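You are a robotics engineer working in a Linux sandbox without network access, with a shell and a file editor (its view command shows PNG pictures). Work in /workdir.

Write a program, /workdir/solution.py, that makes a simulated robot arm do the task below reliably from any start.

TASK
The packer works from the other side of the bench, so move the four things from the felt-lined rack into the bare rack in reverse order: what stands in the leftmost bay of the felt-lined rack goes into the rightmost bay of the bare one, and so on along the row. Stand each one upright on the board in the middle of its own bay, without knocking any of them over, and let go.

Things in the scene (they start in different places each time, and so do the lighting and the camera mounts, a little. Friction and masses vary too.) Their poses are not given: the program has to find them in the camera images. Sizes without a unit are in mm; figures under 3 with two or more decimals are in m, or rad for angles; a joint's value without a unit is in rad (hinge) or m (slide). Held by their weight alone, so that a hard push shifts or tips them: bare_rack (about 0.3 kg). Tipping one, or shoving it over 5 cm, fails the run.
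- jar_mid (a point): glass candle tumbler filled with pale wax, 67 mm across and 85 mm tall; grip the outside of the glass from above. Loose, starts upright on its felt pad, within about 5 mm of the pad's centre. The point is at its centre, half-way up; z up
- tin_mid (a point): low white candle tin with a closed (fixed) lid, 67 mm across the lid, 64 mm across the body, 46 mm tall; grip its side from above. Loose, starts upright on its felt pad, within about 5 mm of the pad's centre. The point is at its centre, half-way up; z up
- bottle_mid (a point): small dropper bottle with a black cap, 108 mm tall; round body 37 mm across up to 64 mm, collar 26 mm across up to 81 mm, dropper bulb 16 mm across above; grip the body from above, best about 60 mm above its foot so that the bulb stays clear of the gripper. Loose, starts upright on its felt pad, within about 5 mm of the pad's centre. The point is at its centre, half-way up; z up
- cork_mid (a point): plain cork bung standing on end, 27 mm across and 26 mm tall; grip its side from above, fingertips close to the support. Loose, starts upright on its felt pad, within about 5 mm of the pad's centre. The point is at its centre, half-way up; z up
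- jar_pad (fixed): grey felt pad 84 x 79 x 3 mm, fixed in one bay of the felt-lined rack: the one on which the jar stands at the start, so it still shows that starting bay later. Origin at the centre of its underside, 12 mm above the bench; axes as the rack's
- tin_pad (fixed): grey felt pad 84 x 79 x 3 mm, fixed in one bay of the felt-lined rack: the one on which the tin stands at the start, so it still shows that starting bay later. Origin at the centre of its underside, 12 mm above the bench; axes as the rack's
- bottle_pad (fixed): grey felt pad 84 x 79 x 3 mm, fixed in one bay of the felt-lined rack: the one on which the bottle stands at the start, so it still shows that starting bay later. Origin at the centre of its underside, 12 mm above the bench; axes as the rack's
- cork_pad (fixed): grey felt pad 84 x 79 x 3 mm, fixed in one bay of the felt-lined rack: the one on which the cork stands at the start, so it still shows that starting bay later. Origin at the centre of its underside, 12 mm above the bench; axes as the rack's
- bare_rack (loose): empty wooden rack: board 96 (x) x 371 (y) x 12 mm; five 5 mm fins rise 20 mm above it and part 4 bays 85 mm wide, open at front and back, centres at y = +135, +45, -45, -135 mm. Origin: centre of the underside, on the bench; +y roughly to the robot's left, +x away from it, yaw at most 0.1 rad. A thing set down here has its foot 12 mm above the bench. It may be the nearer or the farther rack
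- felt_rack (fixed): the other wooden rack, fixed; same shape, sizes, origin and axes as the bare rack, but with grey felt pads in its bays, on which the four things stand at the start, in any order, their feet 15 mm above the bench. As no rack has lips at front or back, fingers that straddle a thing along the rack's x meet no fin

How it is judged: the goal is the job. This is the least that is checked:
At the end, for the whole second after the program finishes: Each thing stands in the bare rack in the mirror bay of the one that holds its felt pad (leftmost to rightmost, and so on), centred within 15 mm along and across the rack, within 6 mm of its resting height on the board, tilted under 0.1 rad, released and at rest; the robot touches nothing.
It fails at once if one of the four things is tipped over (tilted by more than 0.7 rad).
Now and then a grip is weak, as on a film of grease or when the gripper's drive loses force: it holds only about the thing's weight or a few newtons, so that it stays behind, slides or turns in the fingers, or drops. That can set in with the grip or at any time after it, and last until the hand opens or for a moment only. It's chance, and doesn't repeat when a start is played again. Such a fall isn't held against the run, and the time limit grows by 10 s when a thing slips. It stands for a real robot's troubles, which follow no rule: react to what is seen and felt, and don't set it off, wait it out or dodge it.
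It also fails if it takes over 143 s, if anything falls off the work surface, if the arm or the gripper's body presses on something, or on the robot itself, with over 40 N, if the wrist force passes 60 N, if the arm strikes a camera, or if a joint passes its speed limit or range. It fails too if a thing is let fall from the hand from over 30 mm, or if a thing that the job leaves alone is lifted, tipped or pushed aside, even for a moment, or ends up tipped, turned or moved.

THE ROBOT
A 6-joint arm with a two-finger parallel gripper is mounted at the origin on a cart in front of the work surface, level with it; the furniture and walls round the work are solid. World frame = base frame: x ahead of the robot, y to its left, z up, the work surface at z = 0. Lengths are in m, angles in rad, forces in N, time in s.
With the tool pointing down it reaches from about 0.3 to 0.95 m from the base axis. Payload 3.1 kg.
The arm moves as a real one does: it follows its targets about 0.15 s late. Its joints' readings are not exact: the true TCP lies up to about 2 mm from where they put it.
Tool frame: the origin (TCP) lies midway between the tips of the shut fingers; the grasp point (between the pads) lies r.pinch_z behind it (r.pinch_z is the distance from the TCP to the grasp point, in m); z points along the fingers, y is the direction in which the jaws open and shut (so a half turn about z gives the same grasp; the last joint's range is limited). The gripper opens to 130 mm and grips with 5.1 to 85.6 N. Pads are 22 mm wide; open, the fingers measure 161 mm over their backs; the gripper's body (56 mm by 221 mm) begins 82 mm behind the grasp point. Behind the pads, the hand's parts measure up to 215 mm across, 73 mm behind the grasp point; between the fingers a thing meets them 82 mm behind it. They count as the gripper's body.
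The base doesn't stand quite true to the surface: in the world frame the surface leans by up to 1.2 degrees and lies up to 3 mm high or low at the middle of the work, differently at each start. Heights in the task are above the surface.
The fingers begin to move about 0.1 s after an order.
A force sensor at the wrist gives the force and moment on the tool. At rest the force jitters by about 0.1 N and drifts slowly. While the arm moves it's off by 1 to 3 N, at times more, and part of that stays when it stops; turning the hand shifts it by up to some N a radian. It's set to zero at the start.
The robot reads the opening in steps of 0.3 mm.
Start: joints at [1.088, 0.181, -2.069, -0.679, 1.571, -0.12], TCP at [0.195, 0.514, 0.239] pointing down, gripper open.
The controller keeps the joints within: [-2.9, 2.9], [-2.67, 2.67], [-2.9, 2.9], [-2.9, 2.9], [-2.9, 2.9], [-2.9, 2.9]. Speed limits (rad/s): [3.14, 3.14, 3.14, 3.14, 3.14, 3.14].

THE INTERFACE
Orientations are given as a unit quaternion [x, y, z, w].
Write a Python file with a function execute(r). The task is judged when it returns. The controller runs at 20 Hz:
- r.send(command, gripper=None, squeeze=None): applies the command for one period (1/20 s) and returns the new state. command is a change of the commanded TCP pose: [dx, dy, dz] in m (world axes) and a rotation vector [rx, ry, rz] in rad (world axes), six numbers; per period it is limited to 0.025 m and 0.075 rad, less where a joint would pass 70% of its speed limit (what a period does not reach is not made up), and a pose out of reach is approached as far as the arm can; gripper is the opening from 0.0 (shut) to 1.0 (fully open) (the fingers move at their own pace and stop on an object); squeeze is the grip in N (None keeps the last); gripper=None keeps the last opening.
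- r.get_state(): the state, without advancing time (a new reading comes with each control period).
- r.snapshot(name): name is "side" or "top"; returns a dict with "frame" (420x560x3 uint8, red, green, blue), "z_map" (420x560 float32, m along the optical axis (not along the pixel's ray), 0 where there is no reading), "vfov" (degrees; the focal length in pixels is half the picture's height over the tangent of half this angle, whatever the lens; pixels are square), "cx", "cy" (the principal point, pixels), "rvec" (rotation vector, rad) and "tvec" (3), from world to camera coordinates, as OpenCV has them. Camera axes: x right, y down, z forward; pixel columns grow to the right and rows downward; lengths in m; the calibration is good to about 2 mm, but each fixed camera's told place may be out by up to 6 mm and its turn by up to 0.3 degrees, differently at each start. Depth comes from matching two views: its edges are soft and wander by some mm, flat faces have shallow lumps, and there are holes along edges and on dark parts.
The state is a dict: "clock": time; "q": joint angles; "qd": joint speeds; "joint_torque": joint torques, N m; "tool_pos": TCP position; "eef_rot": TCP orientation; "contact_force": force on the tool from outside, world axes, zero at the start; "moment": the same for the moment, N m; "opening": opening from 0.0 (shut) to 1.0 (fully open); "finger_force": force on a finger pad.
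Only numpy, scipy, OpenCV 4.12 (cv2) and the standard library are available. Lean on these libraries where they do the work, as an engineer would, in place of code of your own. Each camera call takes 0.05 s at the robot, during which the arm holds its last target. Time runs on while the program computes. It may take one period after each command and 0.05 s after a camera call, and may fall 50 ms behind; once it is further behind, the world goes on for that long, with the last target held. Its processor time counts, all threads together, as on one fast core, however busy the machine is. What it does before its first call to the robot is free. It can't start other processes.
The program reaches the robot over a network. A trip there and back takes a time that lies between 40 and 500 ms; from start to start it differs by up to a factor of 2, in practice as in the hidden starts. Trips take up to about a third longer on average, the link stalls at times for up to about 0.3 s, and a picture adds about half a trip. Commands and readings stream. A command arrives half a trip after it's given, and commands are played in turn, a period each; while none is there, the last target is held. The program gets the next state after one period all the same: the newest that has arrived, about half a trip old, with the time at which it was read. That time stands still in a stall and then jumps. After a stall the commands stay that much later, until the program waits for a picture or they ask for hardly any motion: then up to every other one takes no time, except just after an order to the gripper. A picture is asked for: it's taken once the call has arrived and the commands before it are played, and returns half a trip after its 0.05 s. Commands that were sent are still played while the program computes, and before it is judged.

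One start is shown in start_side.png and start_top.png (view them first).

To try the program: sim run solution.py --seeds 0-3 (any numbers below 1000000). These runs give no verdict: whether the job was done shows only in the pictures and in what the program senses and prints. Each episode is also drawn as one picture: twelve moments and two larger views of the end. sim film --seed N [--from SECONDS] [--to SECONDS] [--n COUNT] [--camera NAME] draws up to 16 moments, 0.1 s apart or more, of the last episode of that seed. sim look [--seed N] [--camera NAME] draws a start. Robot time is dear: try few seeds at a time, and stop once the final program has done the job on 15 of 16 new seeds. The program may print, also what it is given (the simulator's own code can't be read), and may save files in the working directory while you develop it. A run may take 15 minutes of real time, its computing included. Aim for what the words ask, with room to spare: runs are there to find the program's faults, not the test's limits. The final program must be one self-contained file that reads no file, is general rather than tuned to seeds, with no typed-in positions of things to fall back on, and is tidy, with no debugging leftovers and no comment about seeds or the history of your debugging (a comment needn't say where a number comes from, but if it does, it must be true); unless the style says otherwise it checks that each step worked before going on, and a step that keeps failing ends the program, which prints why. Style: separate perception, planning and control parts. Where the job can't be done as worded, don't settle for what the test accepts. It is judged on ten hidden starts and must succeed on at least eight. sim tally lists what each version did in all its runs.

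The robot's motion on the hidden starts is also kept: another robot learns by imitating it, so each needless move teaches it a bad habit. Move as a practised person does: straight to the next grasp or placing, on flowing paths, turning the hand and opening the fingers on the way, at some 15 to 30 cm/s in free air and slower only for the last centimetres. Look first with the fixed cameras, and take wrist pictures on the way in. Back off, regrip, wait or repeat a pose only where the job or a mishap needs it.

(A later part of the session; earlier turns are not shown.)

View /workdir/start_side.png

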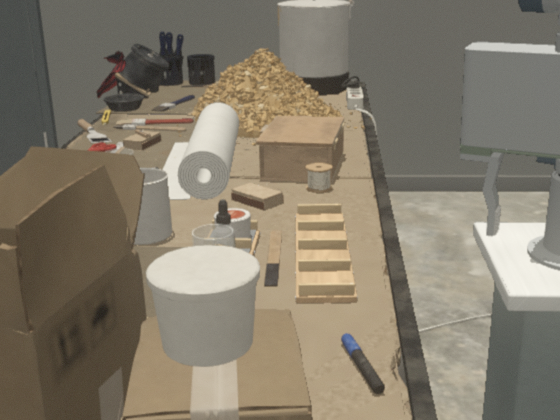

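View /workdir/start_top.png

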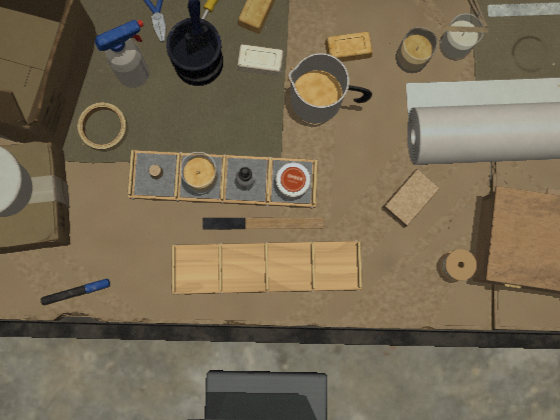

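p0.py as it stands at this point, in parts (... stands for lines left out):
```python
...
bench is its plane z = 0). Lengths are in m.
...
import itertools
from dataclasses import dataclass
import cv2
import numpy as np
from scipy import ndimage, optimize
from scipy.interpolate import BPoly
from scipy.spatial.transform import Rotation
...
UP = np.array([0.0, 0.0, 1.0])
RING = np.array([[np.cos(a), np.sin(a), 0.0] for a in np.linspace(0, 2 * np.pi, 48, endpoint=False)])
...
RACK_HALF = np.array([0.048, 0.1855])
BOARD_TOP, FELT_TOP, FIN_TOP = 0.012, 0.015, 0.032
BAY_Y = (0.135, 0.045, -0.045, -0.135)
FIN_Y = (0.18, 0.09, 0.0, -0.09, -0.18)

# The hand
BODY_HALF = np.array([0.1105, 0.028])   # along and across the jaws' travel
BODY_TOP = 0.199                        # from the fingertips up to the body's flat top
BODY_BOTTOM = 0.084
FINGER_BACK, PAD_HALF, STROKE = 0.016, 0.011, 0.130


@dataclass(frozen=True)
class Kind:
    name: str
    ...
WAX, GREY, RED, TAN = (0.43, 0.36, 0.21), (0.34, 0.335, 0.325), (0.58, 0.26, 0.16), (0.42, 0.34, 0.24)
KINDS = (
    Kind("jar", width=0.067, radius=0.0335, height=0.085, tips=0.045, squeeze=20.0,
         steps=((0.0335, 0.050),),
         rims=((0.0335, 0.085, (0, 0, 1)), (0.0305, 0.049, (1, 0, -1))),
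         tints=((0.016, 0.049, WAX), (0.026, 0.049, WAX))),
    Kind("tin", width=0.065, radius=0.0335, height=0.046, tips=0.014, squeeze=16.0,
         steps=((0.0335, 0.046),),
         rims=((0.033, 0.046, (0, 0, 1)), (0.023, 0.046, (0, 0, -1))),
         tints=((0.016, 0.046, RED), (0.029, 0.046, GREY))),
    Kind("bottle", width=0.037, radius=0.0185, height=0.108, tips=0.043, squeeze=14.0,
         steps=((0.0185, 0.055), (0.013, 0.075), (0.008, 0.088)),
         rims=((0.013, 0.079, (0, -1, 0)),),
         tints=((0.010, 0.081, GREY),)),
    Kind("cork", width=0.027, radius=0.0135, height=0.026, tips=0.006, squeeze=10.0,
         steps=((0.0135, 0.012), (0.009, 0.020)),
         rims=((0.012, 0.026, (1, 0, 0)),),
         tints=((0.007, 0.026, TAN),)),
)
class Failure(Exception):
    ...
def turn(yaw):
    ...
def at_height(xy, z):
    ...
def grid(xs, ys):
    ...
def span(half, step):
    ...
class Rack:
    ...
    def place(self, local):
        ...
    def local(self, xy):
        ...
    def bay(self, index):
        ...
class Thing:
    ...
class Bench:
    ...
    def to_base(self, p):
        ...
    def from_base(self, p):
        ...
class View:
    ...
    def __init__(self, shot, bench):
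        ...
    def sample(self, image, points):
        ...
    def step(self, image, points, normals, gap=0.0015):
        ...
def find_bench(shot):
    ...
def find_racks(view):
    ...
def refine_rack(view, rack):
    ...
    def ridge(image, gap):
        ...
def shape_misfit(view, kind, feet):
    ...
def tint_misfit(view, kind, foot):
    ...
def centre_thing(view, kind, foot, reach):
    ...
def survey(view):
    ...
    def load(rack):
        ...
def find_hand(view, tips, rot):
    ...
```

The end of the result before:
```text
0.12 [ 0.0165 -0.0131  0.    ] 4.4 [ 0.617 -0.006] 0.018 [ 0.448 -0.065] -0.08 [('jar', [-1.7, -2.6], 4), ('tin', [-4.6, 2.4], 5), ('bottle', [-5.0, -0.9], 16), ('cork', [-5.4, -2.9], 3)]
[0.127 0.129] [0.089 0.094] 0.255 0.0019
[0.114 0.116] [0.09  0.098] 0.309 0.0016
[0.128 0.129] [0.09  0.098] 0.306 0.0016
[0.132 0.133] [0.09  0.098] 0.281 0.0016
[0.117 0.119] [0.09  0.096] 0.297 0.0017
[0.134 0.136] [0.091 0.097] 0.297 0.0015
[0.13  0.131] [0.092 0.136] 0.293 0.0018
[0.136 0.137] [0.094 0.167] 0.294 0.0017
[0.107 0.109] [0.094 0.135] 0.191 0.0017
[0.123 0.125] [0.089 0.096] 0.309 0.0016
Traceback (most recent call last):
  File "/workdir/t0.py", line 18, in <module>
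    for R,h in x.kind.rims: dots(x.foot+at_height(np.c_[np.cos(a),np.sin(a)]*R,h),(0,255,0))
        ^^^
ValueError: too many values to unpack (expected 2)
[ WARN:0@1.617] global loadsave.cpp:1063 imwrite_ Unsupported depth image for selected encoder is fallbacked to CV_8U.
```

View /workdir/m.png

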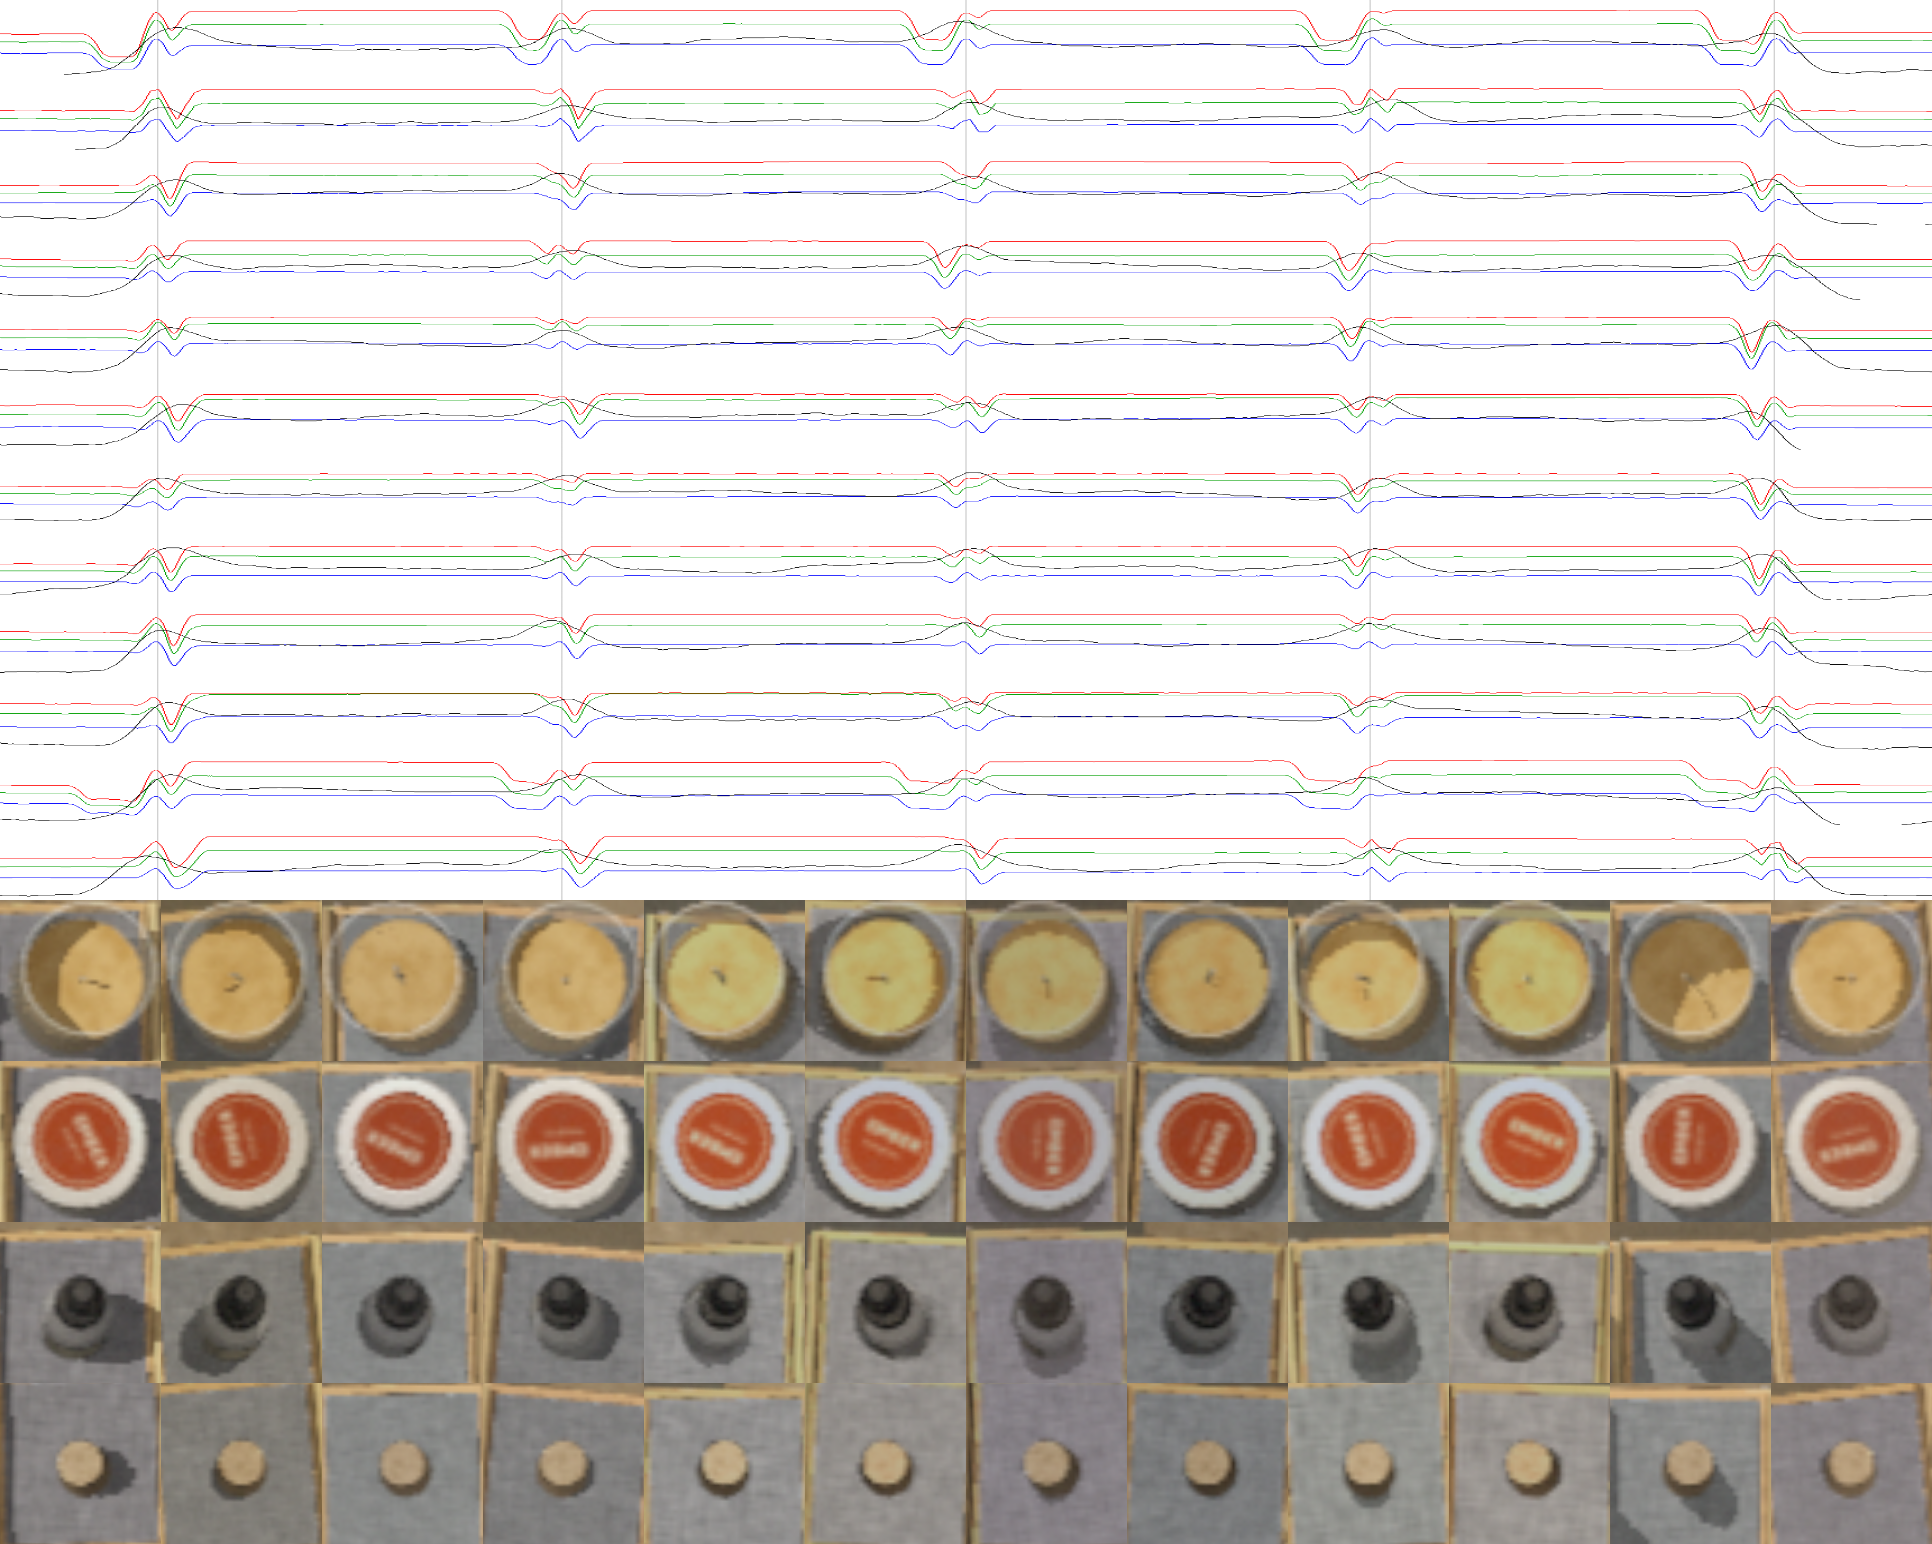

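```bash
cd /workdir; sed -i 's/^BODY_BOTTOM = 0.084$/BODY_BOTTOM, SLIDE_BOTTOM = 0.0935, 0.0845   # likewise up to its underside and to the fingers'"'"' slides/; s/^FINGER_BACK, PAD_HALF, STROKE = .*/FINGER_BACK, SLIDE_BACK = 0.016, 0.043       # how far these reach out beyond the opening\nPAD_HALF, STROKE = 0.011, 0.130/' p0.py
cat > p1.py <<'E'


# ---------------------------------------------------------------- planning

PERIOD = 0.05
CRUISE, CREEP, ACCEL, TURN_RATE = 0.28, 0.025, 0.9, 1.2
SIDE_GAP, TOP_GAP = 0.010, 0.018   # room left beside and above obstacles
JAW_PLAY = 0.030                   # how much wider than a thing the fingers open


def pointing_down(yaw):
    """Hand orientation with the jaws travelling along the direction `yaw`."""
    return Rotation.from_rotvec(yaw * UP) * Rotation.from_quat([1, 1, 0, 0])


def clutter_points(view, racks):
    """Tops of what lies round the racks, one point to a 10 mm cell."""
    p = view.points[ndimage.binary_erosion(view.valid)]
    p = p[(p[:, 2] > 0.012) & (p[:, 0] > 0.25)]
    for rack in racks:
        p = p[(abs(rack.local(p[:, :2])) > RACK_HALF + 0.012).any(axis=1)]
    p = p[np.argsort(-p[:, 2])]
    return p[np.unique(np.floor(p[:, :2] / 0.01) @ [1000, 1], return_index=True)[1]]


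@dataclass
class Scene:
    felt: Rack
    bare: Rack
    things: list
    clutter: np.ndarray

    def goal(self, thing):
        return at_height(self.bare.bay(thing.goal), BOARD_TOP)

    def obstacles(self, without=None):
        fins = grid(span(RACK_HALF[0], 0.008), FIN_Y).reshape(-1, 2)
        points = [self.clutter] + [at_height(rack.place(fins), FIN_TOP) for rack in (self.felt, self.bare)]
        points += [t.foot + t.kind.radius * RING[::2] + t.kind.height * UP for t in self.things if t is not without]
        return np.vstack(points)


def work_order(scene, things, start):
    """The order with the least travel of the empty hand."""
    def travel(order):
        origins = [start] + [scene.goal(t) for t in order[:-1]]
        return sum(np.linalg.norm((t.foot - origin)[:2]) for t, origin in zip(order, origins))

    return list(min(itertools.permutations(things), key=travel))


def hand_boxes(opening, kind=None):
    """The hand, and what it holds, as (half length, half width, underside above the fingertips)."""
    boxes = [(opening / 2 + FINGER_BACK, PAD_HALF, 0.0),
             (opening / 2 + SLIDE_BACK, BODY_HALF[1], SLIDE_BOTTOM), (*BODY_HALF, BODY_BOTTOM)]
    if kind is not None:
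        boxes += [(kind.radius * np.cos(a), kind.radius * np.sin(a), -kind.tips) for a in (0.3, 0.785, 1.27)]
    return boxes


def least_heights(track, yaws, boxes, obstacles):
    """Lowest fingertip height that clears the obstacles at each point of a track."""
    near = np.all((obstacles[:, :2] > track.min(axis=0) - 0.14) & (obstacles[:, :2] < track.max(axis=0) + 0.14), axis=1)
    obstacles = obstacles[near]
    local = abs((obstacles[:, :2] - track[:, None]) @ np.array([turn(-yaw) for yaw in yaws]))
    heights = np.zeros(len(track))
    for length, width, underside in boxes:
        inside = (local[..., 0] < length + SIDE_GAP) & (local[..., 1] < width + SIDE_GAP)
        heights = np.maximum(heights, (inside * obstacles[:, 2]).max(axis=1, initial=0) + TOP_GAP - underside)
    return heights


def arch(start, end, yaws, boxes, obstacles, lift, drop):
    """The shortest smooth path over the obstacles that first rises by `lift` and last sinks by `drop`.

    Returns rows of x, y, z and yaw.
    """
    t = np.linspace(0, 1, 80)
    weights = BPoly(np.eye(6)[:, None], [0, 1])(t)
    share = weights[:, 3:].sum(axis=1)
    track = start[:2] + share[:, None] * (end - start)[:2]
    yaw = yaws[0] + share * (yaws[1] - yaws[0])
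    gone = share * np.linalg.norm((end - start)[:2])
    least = least_heights(track, yaw, boxes, obstacles)
    leaving, arriving = gone < 0.003, gone > gone[-1] - 0.003
    first = max(start[2] + lift, least[leaving].max() - TOP_GAP / 2) if lift else start[2]
    last = max(end[2] + drop, least[arriving].max() - TOP_GAP / 2) if drop else end[2]
    bulges = np.arange(0, 0.3, 0.008)
    a, b = grid(first + bulges + (0.02 if lift else 0), last + bulges + (0.02 if drop else 0)).reshape(-1, 2).T
    z = np.c_[np.full_like(a, first), a, a, b, b, np.full_like(b, last)] @ weights.T
    clear = ((z >= least) | leaving | arriving).all(axis=1)
    if not clear.any():
        raise Failure("there is no clear path for the hand")
    length = np.hypot(np.diff(z, axis=1), np.diff(gone)).sum(axis=1)
    best = z[np.argmin(np.where(clear, length, np.inf))]
    return np.vstack([[*start, yaws[0]], np.c_[track, best, yaw], [*end, yaws[1]]])


def pace(path, creep=0.0):
    """One row of the path per period: brisk, easing into bends and ends, creeping for the last `creep`."""
    def lengths(rows):
        steps = np.linalg.norm(np.diff(rows, axis=0) * [1, 1, 1, CRUISE / TURN_RATE], axis=1)
        return np.r_[0, np.cumsum(steps + 1e-9)]

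    def resample(rows, old, new):
        return np.column_stack([np.interp(new, old, column) for column in rows.T])

    known = lengths(path)
    s, ds = np.linspace(0, known[-1], max(int(known[-1] / 0.001), 8), retstep=True)
    path = resample(path, known, s)
    bend = np.linalg.norm(ndimage.gaussian_filter1d(np.gradient(path[:, :3], ds, axis=0), 4, axis=0,
                                                    order=1, mode="nearest"), axis=1) / ds
    limit = np.minimum(CRUISE, np.sqrt(1.5 * ACCEL / (bend + 1e-6)))
    limit[s > s[-1] - creep] = CREEP
    limit[[0, -1]] = 0.0
    gain = 2 * ACCEL * s
    rising = np.minimum.accumulate(limit ** 2 - gain) + gain
    falling = np.minimum.accumulate((limit ** 2 + 0.6 * gain)[::-1])[::-1] - 0.6 * gain
    speed = np.sqrt(np.clip(np.minimum(rising, falling), 0, None))
    times = np.r_[0, np.cumsum(2 * ds / (speed[1:] + speed[:-1]))]
    return resample(path, times, np.linspace(0, times[-1], int(np.ceil(times[-1] / PERIOD)) + 1)[1:])


# ---------------------------------------------------------------- control

class Arm:
    """Streams poses given in the bench frame and reads the robot in that frame."""

    def __init__(self, robot, bench):
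        self.robot, self.bench = robot, bench
        self.state = robot.get_state()
        self.sent_pos = np.array(self.state["tool_pos"])
        self.sent_rot = Rotation.from_quat(self.state["eef_rot"])
        jaws = self.rot.apply([0, 1, 0])
        self.yaw = np.arctan2(jaws[1], jaws[0])
        self.jaws = self.opening

    @property
    def target(self):
        return self.bench.from_base(self.sent_pos)

    @property
    def tips(self):
        return self.bench.from_base(self.state["tool_pos"])

    @property
    def rot(self):
        return self.bench.rot.inv() * Rotation.from_quat(self.state["eef_rot"])

    @property
    def opening(self):
        return self.state["opening"] * STROKE

    @property
    def force(self):
        return np.array(self.state["contact_force"])

    def send(self, tips, yaw, squeeze=None):
        move = self.bench.to_base(tips) - self.sent_pos
        spin = (self.bench.rot * pointing_down(yaw) * self.sent_rot.inv()).as_rotvec()
        move *= min(1.0, 0.024 / (np.linalg.norm(move) + 1e-12))
        spin *= min(1.0, 0.07 / (np.linalg.norm(spin) + 1e-12))
        self.sent_pos, self.sent_rot, self.yaw = self.sent_pos + move, Rotation.from_rotvec(spin) * self.sent_rot, yaw
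        self.state = self.robot.send(np.r_[move, spin], gripper=min(self.jaws / STROKE, 1.0), squeeze=squeeze)

    def hold(self, until, patience, squeeze=None):
        """Keep the pose until a condition is met; returns whether it was."""
        for _ in range(round(patience / PERIOD)):
            self.send(self.target, self.yaw, squeeze)
            if until():
                return True
        return False

    def follow(self, rows, stop, jaws=None):
        """Play paced rows, setting the opening half-way; returns early with what `stop` reports."""
        for i, row in enumerate(rows):
            if jaws is not None and i >= 0.4 * len(rows):
                self.jaws = jaws
            self.send(row[:3], row[3])
            reason = stop()
            if reason:
                return reason
        return None

    def settled(self, tolerance):
        return np.linalg.norm(self.tips - self.target) < tolerance

    def look(self):
        shot = self.robot.snapshot("top")
        self.state = self.robot.get_state()
        return View(shot, self.bench)
E
cat > p2.py <<'E'


def execute(r):
    shot = r.snapshot("top")
    bench = find_bench(shot)
    view = View(shot, bench)
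    felt, bare, things = survey(view)
    scene = Scene(felt, bare, things, clutter_points(view, (felt, bare)))
    arm = Arm(r, bench)
    first = True
    for th in work_order(scene, things, arm.tips):
        k = th.kind
        grip = th.foot + k.tips * UP
        jaws = k.width + JAW_PLAY
        bump = lambda: np.linalg.norm(arm.force) > 12 and 'bump'
        if first:
            hover = th.foot + (k.height + 0.02) * UP
            arm.follow(pace(arch(arm.target, hover, (arm.yaw, felt.yaw), hand_boxes(STROKE), scene.obstacles(), 0, 0.001)), bump, jaws)
            arm.hold(lambda: arm.settled(0.004), 1)
            v = arm.look()
            off = find_hand(v, arm.tips, arm.rot)
            print('off', off, arm.tips - arm.target)
            arm.bench = Bench(bench.rot, bench.origin - bench.rot.apply(off))
            path = arch(arm.target, grip, (arm.yaw, felt.yaw), [], scene.obstacles(), 0, hover[2] - grip[2] - .02) if 0 else np.array([[*arm.target, arm.yaw], [*hover[:2], hover[2] - .015, felt.yaw], [*grip, felt.yaw]])
            first = False
        else:
            path = arch(arm.target, grip, (arm.yaw, felt.yaw), hand_boxes(max(jaws, arm.jaws)), scene.obstacles(), 0.01, 0.01)
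        print(k.name, 'approach', arm.follow(pace(path, 0.002), bump, jaws), round(arm.state['clock'], 2))
        arm.hold(lambda: arm.settled(0.004), 1)
        arm.jaws = 0
        ok = arm.hold(lambda: arm.state['finger_force'] > 0.6 * k.squeeze, 1.5, k.squeeze)
        print('  grip', ok, round(arm.opening, 4), (1000 * (arm.tips - grip)).round(1), arm.force.round(1))
        w = arm.opening
        end = scene.goal(th) + (k.tips - 0.008) * UP
        path = arch(arm.target, end, (arm.yaw, bare.yaw), hand_boxes(k.width, k), scene.obstacles(th), max(k.height - k.tips, 0.025), 0.035)
        hist = []
        def stop():
            hist.append(arm.force)
            if arm.opening < w - 0.004: return 'lost'
            if len(hist) > 20 and arm.force[2] - np.median(hist[-12:-4], axis=0)[2] > 4 and arm.tips[2] < end[2] + .03: return 'touch'
            return bump()
        res = arm.follow(pace(path, 0.014), stop) or (arm.hold(stop, .4) and stop())
        print('  place', res, 'top', path[:, 2].max().round(3), (1000 * (arm.tips - end - .008 * UP)).round(1), (1000*(arm.target[2]-end[2]-.008)).round(1), arm.force.round(1), round(arm.opening, 4))
        arm.jaws = jaws
        arm.send(np.r_[arm.target[:2], arm.tips[2]], arm.yaw)
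        arm.hold(lambda: arm.opening > k.width + 0.012, 1.5)
        th.foot = scene.goal(th)
    park = np.array([0.38, 0.36, 0.2])
    arm.follow(pace(arch(arm.target, park, (arm.yaw, arm.yaw), hand_boxes(arm.jaws), scene.obstacles(), 0.01, 0)), bump)
    arm.hold(lambda: arm.settled(0.01), 1)
    v = arm.look()
E
cat > harness.py <<'E'


import pickle as _pk, time as _tm
_execute = execute
class _Rec:
    def __init__(s, r): s.r, s.log, s.shots, s.pinch_z = r, [], [], r.pinch_z
    def get_state(s): return s.r.get_state()
    def send(s, c, gripper=None, squeeze=None):
        st = s.r.send(c, gripper=gripper, squeeze=squeeze); s.log.append((np.array(c), gripper, squeeze, st)); return st
    def snapshot(s, n):
        x = s.r.snapshot(n); s.shots.append((len(s.log), n, x, s.r.get_state())); return x
def execute(r):
    rec = _Rec(r)
    try: _execute(rec)
    finally:
        fn = f'/workdir/runs/{_tm.time():.3f}.pkl'; print(fn); _pk.dump((rec.log, rec.shots), open(fn, 'wb'))
E
mkdir -p runs; cat p0.py p1.py p2.py harness.py > dev.py; sim run dev.py --seeds 0-3
```

```text
seed 0: ran (26.57 s, 0.23 s of it while the program computed)
  peaks (forces smoothed over 0.04 s; joint_speed as a share of its limit): {'wrist_N': 29.15, 'joint_speed': 0.32}
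  printed:
    off [ 0.0045     -0.003      -0.00086205] [0.00103613 0.00080756 0.00285916]
    tin approach None 3.87
      grip True 0.066 [1.7 0.2 2.9] [-1.7  0.3 -0. ]
      place touch top 0.163 [2.8 0.1 5.3] -4.1 [-4.   0.9 11.2] 0.066
    jar approach None 9.21
      grip True 0.066 [ 1.7 -0.   2.8] [-1.5 -0.3 -0.1]
      place touch top 0.116 [2.8 0.4 3.5] -6.5 [-3.6  0.2 12.9] 0.066
    bottle approach None 14.41
      grip True 0.0337 [ 1.7 -0.2  2.8] [-0.7  0.3 -1.1]
      place touch top 0.134 [2.4 0.4 4.5] -5.3 [-3.7  1.8  7.9] 0.0334
    cork approach None 19.61
      grip True 0.0232 [ 1.7 -0.   2.8] [-1.6  0.2  0.5]
      place touch top 0.064 [ 4.2 -0.2  3.3] -7.4 [-3.9  0.7 18.4] 0.0232
    /workdir/runs/1799222330.756.pkl
seed 1: ran (24.18 s, 0.28 s of it while the program computed)
  peaks (forces smoothed over 0.04 s; joint_speed as a share of its limit): {'wrist_N': 31.45, 'joint_speed': 0.32}
  printed:
    off [-0.0035      0.004      -0.00258746] [ 0.00060112 -0.00018607  0.00108474]
    tin approach None 3.67
      grip True 0.066 [1.  1.  0.9] [0.8 1.5 0.1]
      place touch top 0.143 [ 2.1 -1.3  3.3] -4.1 [-3.5  1.6 19.7] 0.066
    cork approach None 8.37
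      grip True 0.0235 [1.4 0.1 1.1] [0.7 1.4 0.6]
      place touch top 0.12 [1.4 0.3 1. ] -5.3 [-2.9  0.6 10.7] 0.0235
    jar approach None 13.02
      grip True 0.066 [ 1.2 -0.1  0.9] [0.8 1.7 1.2]
      place touch top 0.114 [1.2 0.8 2.2] -4.1 [-6.1  1.5 12.9] 0.066
    bottle approach None 17.68
      grip True 0.0343 [ 1.1 -0.4  1. ] [1.3 1.3 0.8]
      place touch top 0.134 [ 0.8  1.  -0.2] -6.5 [-2.7 -0.5  7.6] 0.0343
    /workdir/runs/1799222326.379.pkl
seed 2: ran (27.01 s, 0.23 s of it while the program computed)
  peaks (forces smoothed over 0.04 s; joint_speed as a share of its limit): {'wrist_N': 28.49, 'joint_speed': 0.35}
  printed:
    off [ 0.004      -0.002       0.00384335] [0.00110807 0.00317511 0.00256849]
    cork approach None 3.92
      grip True 0.0226 [1.8 2.  2.4] [0.6 0.3 0.5]
      place touch top 0.089 [3.7 2.6 4.9] -7.4 [-2.2  0.9 15.5] 0.0226
    jar approach None 9.42
      grip True 0.066 [1.9 2.2 2.5] [-0.1  0.2  0.4]
      place touch top 0.194 [2.4 1.8 3.6] -5.3 [-2.4 -0.1  7.9] 0.066
    tin approach None 14.62
      grip True 0.066 [1.8 2.  2.3] [ 1.2  0.3 -0.2]
      place touch top 0.145 [3.2 2.1 4.5] -6.5 [-2.4  2.2 15.3] 0.066
    bottle approach None 20.07
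      grip True 0.0325 [1.8 2.  2.4] [ 0.4  0.3 -0.4]
      place touch top 0.134 [2.1 2.  4. ] -4.1 [-3.2 -0.1  8.6] 0.0325
    /workdir/runs/1799222333.625.pkl
seed 3: ran (26.37 s, 0.22 s of it while the program computed)
  peaks (forces smoothed over 0.04 s; joint_speed as a share of its limit): {'wrist_N': 41.25, 'joint_speed': 0.35}
  printed:
    off [ 0.         -0.0055      0.00059966] [-0.00120953  0.00131658  0.00290012]
    jar approach None 3.83
      grip True 0.066 [-0.5  0.5  3. ] [-1.3 -0.3  1.7]
      place touch top 0.116 [0.7 2.1 3.2] -6.5 [-1.3  2.   8.6] 0.066
    bottle approach None 9.44
      grip True 0.0325 [-0.8  1.3  2.9] [-0.5  0.2  0.7]
      place touch top 0.134 [0.1 1.8 4.3] -6.6 [-4.7 -0.2 15. ] 0.0325
    cork approach None 14.58
      grip True 0.0232 [-1.1  1.9  2.7] [-0.6 -0.2 -0.5]
      place touch top 0.081 [0.  2.4 3.2] -8.0 [-4.3  2.  12. ] 0.0232
    tin approach None 19.94
      grip True 0.066 [-0.8  1.2  2.9] [-0.7  0.1  0.5]
      place touch top 0.077 [-0.6  1.   6.4] -2.9 [-4.   0.4  8.8] 0.066
    /workdir/runs/1799222333.701.pkl
seed 0 drawn, picture: /workdir/pics/film_16_0.png
seed 1 drawn, picture: /workdir/pics/film_16_1.png
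seed 2 drawn, picture: /workdir/pics/film_16_2.png
seed 3 drawn, picture: /workdir/pics/film_16_3.png
4 run
```

View /workdir/pics/film_16_3.png

```bash
cd /workdir; cat > dump.py <<'E'
import pickle,sys,numpy as np
np.set_printoptions(precision=1,suppress=True,linewidth=200)
log,shots=pickle.load(open(sys.argv[1],'rb'));a,b=map(float,sys.argv[2:4])
p=np.array(log[0][3]['tool_pos'])
for c,g,sq,s in log:
    p=p+c[:3]
    if a<=s['clock']<=b: print('%.2f'%s['clock'],p*1e3,s['tool_pos']*1e3,'g%.0f o%.1f ff%.1f'%(g*130,s['opening']*130,s['finger_force']),s['contact_force'],s['moment']*100)
E
python3 dump.py runs/1799222333.701.pkl 8.6 13
```

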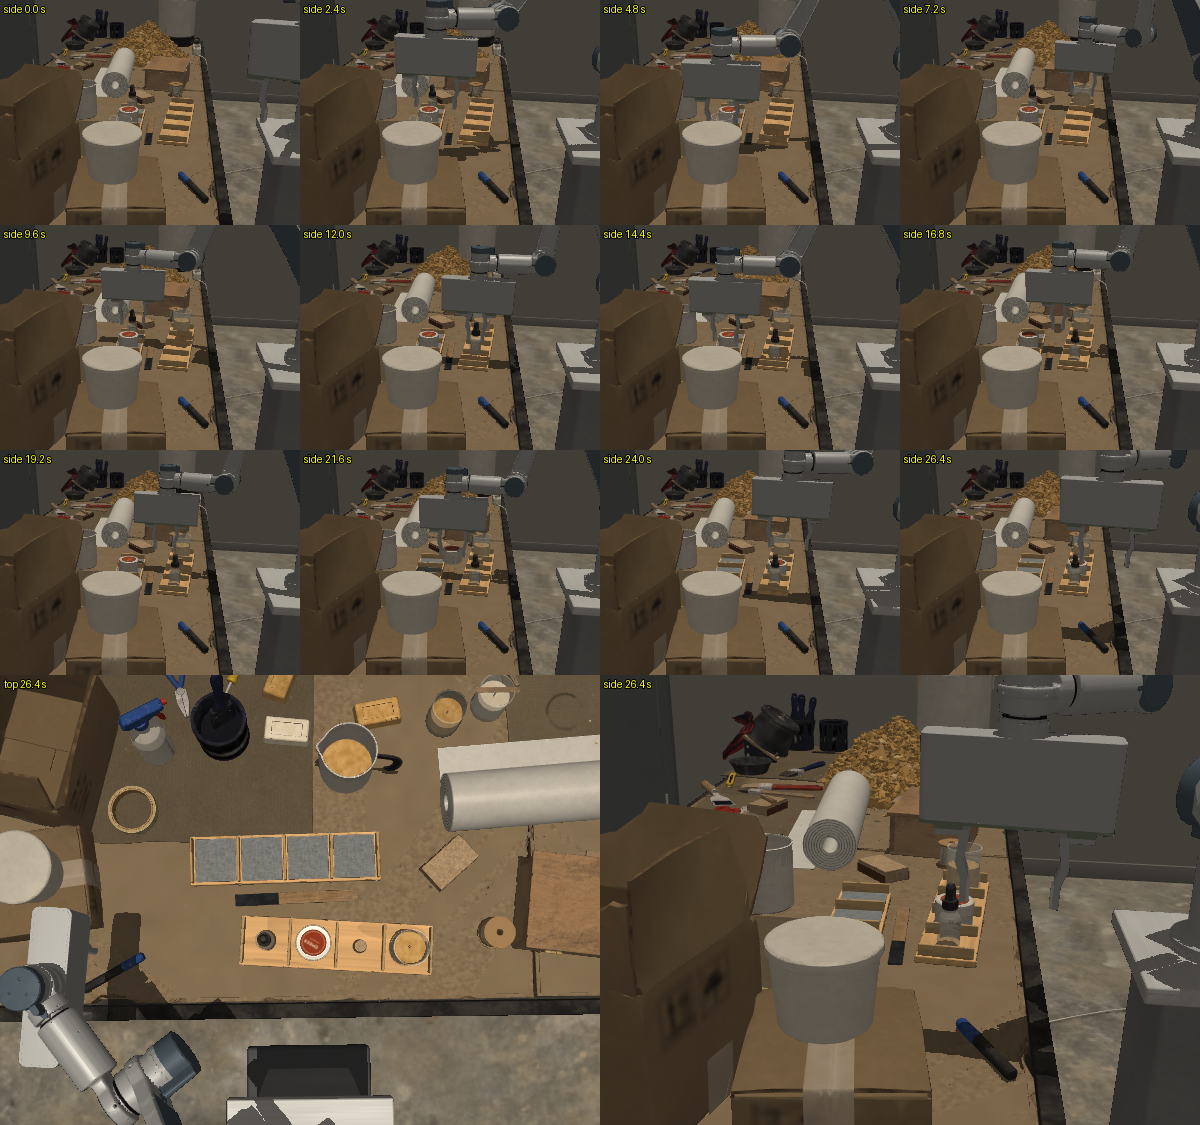

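```text
8.64 [ 586.7 -103.1  145.1] [ 531.5 -133.3  144.9] g67 o70.9 ff0.0 [-0.7  1.  -0.1] [-2.1  3.2  1.1]
8.68 [594.6 -98.8 144.7] [ 541.7 -127.   146.1] g67 o68.6 ff0.0 [0.2 0.  0.6] [-0.3  0.6  0.3]
8.74 [601.2 -95.2 143.4] [ 555.2 -119.3  147.4] g67 o67.4 ff0.0 [-0.2  0.6 -0.5] [-1.2 -0.1  0.5]
8.79 [606.1 -92.5 140.4] [ 565.9 -113.4  148.3] g67 o67.1 ff0.0 [-0.1  0.5  0. ] [ 0.4 -0.5  0.7]
8.83 [608.  -91.6 134.4] [ 574.2 -108.8  148.7] g67 o67.1 ff0.0 [-0.8  0.9  0.5] [-1.2 -1.3  0.8]
8.88 [608.2 -91.5 125.9] [ 583.2 -103.8  148.7] g67 o67.1 ff0.0 [ 0.2 -0.6 -0.2] [ 0.2 -1.6 -0.2]
8.94 [608.5 -91.5 115.3] [592.3 -98.8 147.9] g67 o67.1 ff0.0 [1.2 0.3 0.3] [ 0.7 -4.3  0.1]
8.97 [608.8 -91.5 103.8] [596.6 -96.5 146.8] g67 o67.1 ff0.0 [2.1 0.2 1.4] [ 1.6 -8.5  0.1]
9.03 [609.  -91.4  93.6] [601.3 -93.6 141.9] g67 o67.1 ff0.0 [1.2 1.6 0.5] [ 3.2 -4.4  0.9]
9.09 [609.3 -91.4  84.7] [604.1 -92.  134.2] g67 o67.1 ff0.0 [-0.7  1.   0.3] [1.8 9.9 0.2]
9.13 [609.4 -91.4  77.1] [606.5 -91.6 127.9] g67 o67.1 ff0.0 [ 0.7  0.2 -0.2] [-2.2 -5.3  0.9]
9.19 [609.6 -91.4  70.8] [608.4 -91.3 117.4] g67 o67.1 ff0.0 [0.3 0.  0.9] [-1.5 -2.1  0.5]
9.24 [609.7 -91.4  65.8] [608.7 -91.1 107.3] g67 o67.1 ff0.0 [-0.6  0.3 -0.5] [-2.5  1.9  1.7]
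9.29 [609.8 -91.4  62.1] [608.9 -90.9  97.7] g67 o67.1 ff0.0 [-0.9 -0.1 -0.2] [-2.6  3.4 -0. ]
9.33 [609.9 -91.3  59.8] [609.  -90.9  90.5] g67 o67.1 ff0.0 [-0.9 -0.8 -0.8] [-2.5  3.3  0.3]
9.38 [609.9 -91.3  58.8] [609.2 -90.8  82.9] g67 o67.1 ff0.0 [-1.  -0.1 -1.1] [-3.2  3.   1.2]
9.44 [609.9 -91.3  58.2] [609.3 -90.8  75.6] g67 o67.1 ff0.0 [-0.9  0.1 -0.8] [-2.3  3.1 -0. ]
9.49 [609.9 -91.3  58.2] [609.3 -90.9  70.8] g67 o67.1 ff0.0 [-0.3 -0.2 -0.5] [-4.   1.9  0.8]
9.53 [609.9 -91.3  58.2] [609.2 -91.   67.7] g67 o67.1 ff0.0 [-0.6  0.  -0.2] [-3.4  3.6 -0.2]
9.58 [609.9 -91.3  58.2] [609.2 -91.1  65. ] g67 o67.1 ff0.0 [-0.4 -0.1 -0.4] [-2.1  3.1  0.4]
9.63 [609.9 -91.3  58.2] [609.1 -91.2  63.4] g67 o67.1 ff0.0 [-0.7  0.2 -0.5] [-1.9  2.9  0.3]
9.69 [609.9 -91.3  58.2] [609.1 -91.1  62.4] g67 o67.1 ff0.0 [-0.4  0.  -0.4] [-1.8  3.  -0.1]
9.73 [609.9 -91.3  58.2] [609.1 -91.   62. ] g67 o67.1 ff0.0 [-0.3 -0.1 -0.1] [-1.6  4.   1.5]
9.78 [609.9 -91.3  58.2] [609.1 -90.9  61.7] g0 o67.1 ff0.0 [-0.5  0.1 -0.1] [-2.7  2.8  0.7]
9.84 [609.9 -91.3  58.2] [609.1 -90.7  61.5] g0 o67.1 ff0.0 [-0.4  0.  -0.1] [-3.1  2.   0.6]
9.88 [609.9 -91.3  58.2] [609.1 -90.7  61.4] g0 o67.1 ff0.0 [-0.3 -0.1  0.1] [-2.4  2.5  0.8]
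9.94 [609.9 -91.3  58.2] [609.  -90.6  61.3] g0 o67.1 ff0.0 [-0.3  0.   0.2] [-2.1  3.3  0.7]
9.99 [609.9 -91.3  58.2] [609.  -90.5  61.2] g0 o60.4 ff0.0 [-0.5  0.  -0.5] [-1.4  3.6 -0.9]
10.04 [609.9 -91.3  58.2] [609.  -90.4  61.1] g0 o48.4 ff0.0 [-0.4  0.3 -0.2] [-2.8  2.7  1. ]
10.08 [609.9 -91.3  58.2] [609.  -90.3  61.1] g0 o36.9 ff1.4 [ 0.6 -0.8 -1.8] [-11.4 -40.6   0.1]
10.13 [609.9 -91.3  58.2] [609.  -90.1  61.1] g0 o32.5 ff13.3 [-0.5  0.2  0.7] [-1.8 -0.1  0.7]
10.18 [609.9 -91.3  59.3] [609.  -90.2  61.1] g0 o32.5 ff13.2 [-0.1  0.1  0.3] [-4.  -1.5  0.2]
10.24 [609.8 -91.4  62.5] [609.  -90.1  61.1] g0 o32.5 ff13.2 [ 0.2 -0.1  0.1] [-3.1 -1.9  0.5]
10.28 [609.7 -91.4  67.9] [609.  -90.1  61.1] g0 o32.5 ff13.1 [-0.4  0.   0.4] [-2.3 -0.7  0.1]
10.34 [609.5 -91.4  75.5] [609.  -90.1  61.1] g0 o32.5 ff13.1 [-0.3 -0.1 -0.1] [-3.  -0.7  0.3]
10.38 [609.2 -91.4  85.2] [609.  -90.1  61.1] g0 o32.5 ff13.0 [ 0.2  0.  -0.7] [-4.  -7.3  0.1]
10.43 [609.  -91.5  96.5] [608.1 -90.   61.8] g0 o32.5 ff12.9 [-1.1  0.1 -2.9] [-1.7  3.2  0.7]
10.48 [608.7 -91.5 106.8] [607.  -89.8  64.6] g0 o32.5 ff12.9 [-0.9 -0.  -2.7] [-3.4  0.9 -0.2]
10.54 [608.5 -91.5 115.7] [605.9 -89.6  70.7] g0 o32.5 ff12.9 [-0.7  0.6 -2.2] [-1.   5.9  0.2]
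10.59 [608.3 -91.5 123.4] [605.9 -89.6  78.5] g0 o32.5 ff12.9 [-0.8 -0.1 -2.6] [-3.   3.4  0.2]
10.64 [607.5 -90.8 129.6] [606.1 -89.6  87.9] g0 o32.5 ff12.9 [-1.2 -0.1 -2.4] [-2.2  2.7  0.7]
10.68 [604.2 -87.5 132.9] [606.3 -89.7  96.1] g0 o32.5 ff12.9 [-0.9 -0.2 -1.9] [-2.8  1.9  0.2]
10.74 [599. -82. 134.] [606.4 -89.7 107.2] g0 o32.5 ff12.9 [ 0.1  0.7 -1.7] [-2.8  1.1  0.5]
10.79 [592.2 -74.8 133.9] [606.2 -89.6 115.7] g0 o32.5 ff12.9 [-0.8  0.6 -1.1] [-2.5 -0.9 -0.3]
10.84 [584.1 -66.1 132.9] [605.4 -89.5 123. ] g0 o32.5 ff12.9 [ 0.5  0.3 -0.9] [-5.5 -6.4  0.6]
10.89 [574.8 -56.2 131.2] [603.9 -88.7 128.8] g0 o32.5 ff12.9 [ 1.  -0.4 -1.5] [ -6.6 -10.5   0.9]
10.93 [565.6 -46.3 129.3] [602.4 -87.6 132.1] g0 o32.5 ff13.0 [ 0.  -4.8  1. ] [-50.8  -2.6  -0.9]
10.99 [556.4 -36.5 127.1] [595.6 -79.9 134.6] g0 o32.5 ff12.9 [ 1.1 -0.9 -0.2] [-8.2 -6.1 -0.3]
11.03 [547.1 -26.6 124.8] [589.5 -73.8 134.3] g0 o32.5 ff12.9 [-0.4 -0.8 -1.1] [-10.4  -0.5   0.1]
11.08 [537.9 -16.8 122.4] [581.8 -65.3 133.7] g0 o32.5 ff12.9 [ 0.2  0.5 -2. ] [-6.6 -1.   0.6]
11.08 [528.8  -6.9 119.9] [581.8 -65.3 133.7] g0 o32.5 ff12.9 [ 0.2  0.5 -2. ] [-6.6 -1.   0.6]
11.18 [519.6   2.9 117.3] [564.7 -46.5 130.7] g0 o32.5 ff12.9 [ 0.6  1.4 -1.5] [-3.7  0.5  0.2]
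11.23 [510.4  12.7 114.7] [555.8 -36.7 128.7] g0 o32.5 ff12.9 [-1.1  0.3  0.1] [-3.6  4.2 -0.7]
11.28 [501.3  22.5 111.9] [547.3 -26.7 126.6] g0 o32.5 ff12.9 [-0.8 -0.2 -2.1] [-4.7  3.9  0.3]
11.34 [492.2  32.3 108.9] [538.  -14.8 124.4] g0 o32.5 ff12.9 [-0.5 -0.1 -0.7] [-1.8  1.6 -0.3]
11.38 [483.1  42.  105.9] [530.9  -7.2 122.5] g0 o32.5 ff12.9 [ 0.2  0.4 -0.4] [-2.9  0.3 -0.3]
11.43 [474.6  51.1 102.8] [522.    1.3 120. ] g0 o32.5 ff12.9 [-0.2  0.4 -0.6] [-2.3  3.   0.8]
11.49 [467.   59.3  99.7] [511.6  12.3 117. ] g0 o32.5 ff12.9 [-1.  -0.5 -1.1] [-4.5  2.9  0.3]
11.53 [460.4  66.4  96.5] [504.   20.4 114.7] g0 o32.5 ff12.9 [-1.1  0.7 -0.8] [-3.6  2.   0.7]
11.59 [454.7  72.5  93. ] [493.5  31.8 111.3] g0 o32.5 ff12.9 [-0.5 -0.  -1.3] [-2.4  3.7  0.4]
11.64 [450.4  77.2  88.9] [484.7  41.8 108.4] g0 o32.5 ff12.9 [ 0.3 -0.6 -1.8] [-1.6  4.9  0.1]
11.69 [448.3  79.7  83.1] [476.5  51.5 106. ] g0 o32.5 ff12.9 [-0.6  2.4 -1. ] [13.6  8.7  0.1]
11.74 [448.3  79.9  75.5] [469.2  59.5 103.5] g0 o32.5 ff12.9 [-0.2  1.4 -1.7] [ 0.1  6.  -0. ]
11.79 [448.5  79.9  69.1] [462.6  66.7 100.4] g0 o32.5 ff12.9 [-1.8  1.  -1.3] [2.8 8.3 0.8]
11.84 [448.6  79.9  63.9] [457.   72.7  96.8] g0 o32.5 ff12.9 [-1.   1.8 -1.5] [ 6.4 10.6  0.4]
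11.89 [448.7  79.9  60.1] [453.1  77.1  92.3] g0 o32.5 ff12.9 [-0.3  1.5 -0.4] [ 8.3 13.1  0.4]
11.93 [448.7  79.9  57.6] [450.9  79.5  87.7] g0 o32.5 ff12.9 [ 0.3  1.2 -0.6] [ 4.9 10.   0.6]
11.99 [448.8  79.9  56.1] [449.1  81.3  80.6] g0 o32.5 ff12.9 [-0.5  1.  -2. ] [1.6 8.  0.1]
12.04 [448.8  79.9  54.9] [448.3  82.1  74.8] g0 o32.5 ff12.9 [-0.6  0.3 -2. ] [-0.9  6.5  0.3]
12.09 [448.8  79.9  53.7] [447.9  82.5  69.8] g0 o32.5 ff12.9 [-0.1  0.2 -1.9] [-2.3  5.1 -0.2]
12.14 [448.9  79.9  52.5] [447.7  82.7  65.9] g0 o32.5 ff12.9 [-0.   0.2 -1.5] [-2.2  3.2  0.8]
12.19 [448.9  79.9  51.2] [447.7  82.6  63. ] g0 o32.5 ff12.9 [-0.4 -0.1 -1.2] [-2.1  3.5  0.4]
12.23 [448.9  79.9  50. ] [447.8  82.4  61.2] g0 o32.5 ff12.9 [-0.6 -0.4 -1. ] [-2.9  2.  -0.5]
12.28 [449.   79.9  48.8] [447.9  82.2  59.4] g0 o32.5 ff12.9 [-0.5  0.  -0.8] [-2.2  2.5  0.7]
12.32 [449.   80.   47.6] [448.   81.9  58.1] g0 o32.5 ff12.9 [-0.   0.  -1.2] [-3.8  3.3  1.1]
12.38 [449.   80.   46.3] [448.   81.7  56.6] g0 o32.5 ff12.9 [-0.7  0.2 -1. ] [-2.9  3.6  0.7]
12.43 [449.1  80.   45.1] [448.9  81.7  55.9] g0 o32.5 ff16.3 [-4.7 -0.2 15. ] [ -5.5 119.4   1.7]
12.47 [448.8  79.9  55.9] [449.8  81.7  55.8] g67 o32.5 ff18.0 [-7.2 -0.7 23.5] [ -6.2 176.7   2.4]
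12.53 [448.8  79.9  55.9] [451.   81.8  55.7] g67 o32.5 ff20.3 [-9.9 -0.5 34.5] [ -7.3 244.4   1.3]
12.59 [448.8  79.9  55.9] [452.4  81.9  55.6] g67 o32.5 ff22.0 [-11.5  -0.3  41.1] [ -8.9 291.2   2.9]
12.64 [448.8  79.9  55.9] [452.6  81.9  55.7] g67 o32.5 ff20.0 [-6.4 -0.6 32.7] [ -5.3 164.1   1.8]
12.68 [448.8  79.9  55.9] [450.5  81.7  55.2] g67 o34.9 ff0.5 [2.4 0.9 3. ] [ -0.6 -29.8   0.6]
12.74 [448.8  79.9  55.9] [448.   81.   55.5] g67 o46.9 ff0.0 [0.7 0.2 0.5] [-3.1 -6.3  1. ]
12.78 [448.8  79.9  55.9] [447.4  80.6  56.3] g67 o57.5 ff0.0 [-0.2 -0.8 -0.2] [-10.8   0.6   0.1]
12.83 [448.8  79.9  57. ] [446.8  80.7  56.8] g67 o63.6 ff0.0 [-0.5 -0.2 -0.1] [-2.3  3.3  0.1]
12.88 [448.7  79.9  60.3] [446.6  80.8  57.2] g67 o66.0 ff0.0 [-0.4  0.3 -0.6] [-1.6  3.8  0.1]
12.93 [448.5  79.9  65.8] [446.6  81.   57.5] g67 o66.5 ff0.0 [-0.1  0.5 -0.5] [-2.2  2.7  0.4]
12.99 [448.3  79.9  73.5] [446.8  81.1  57.8] g67 o66.8 ff0.0 [-0.3  0.2 -0.7] [-2.2  2.3  0.5]
```

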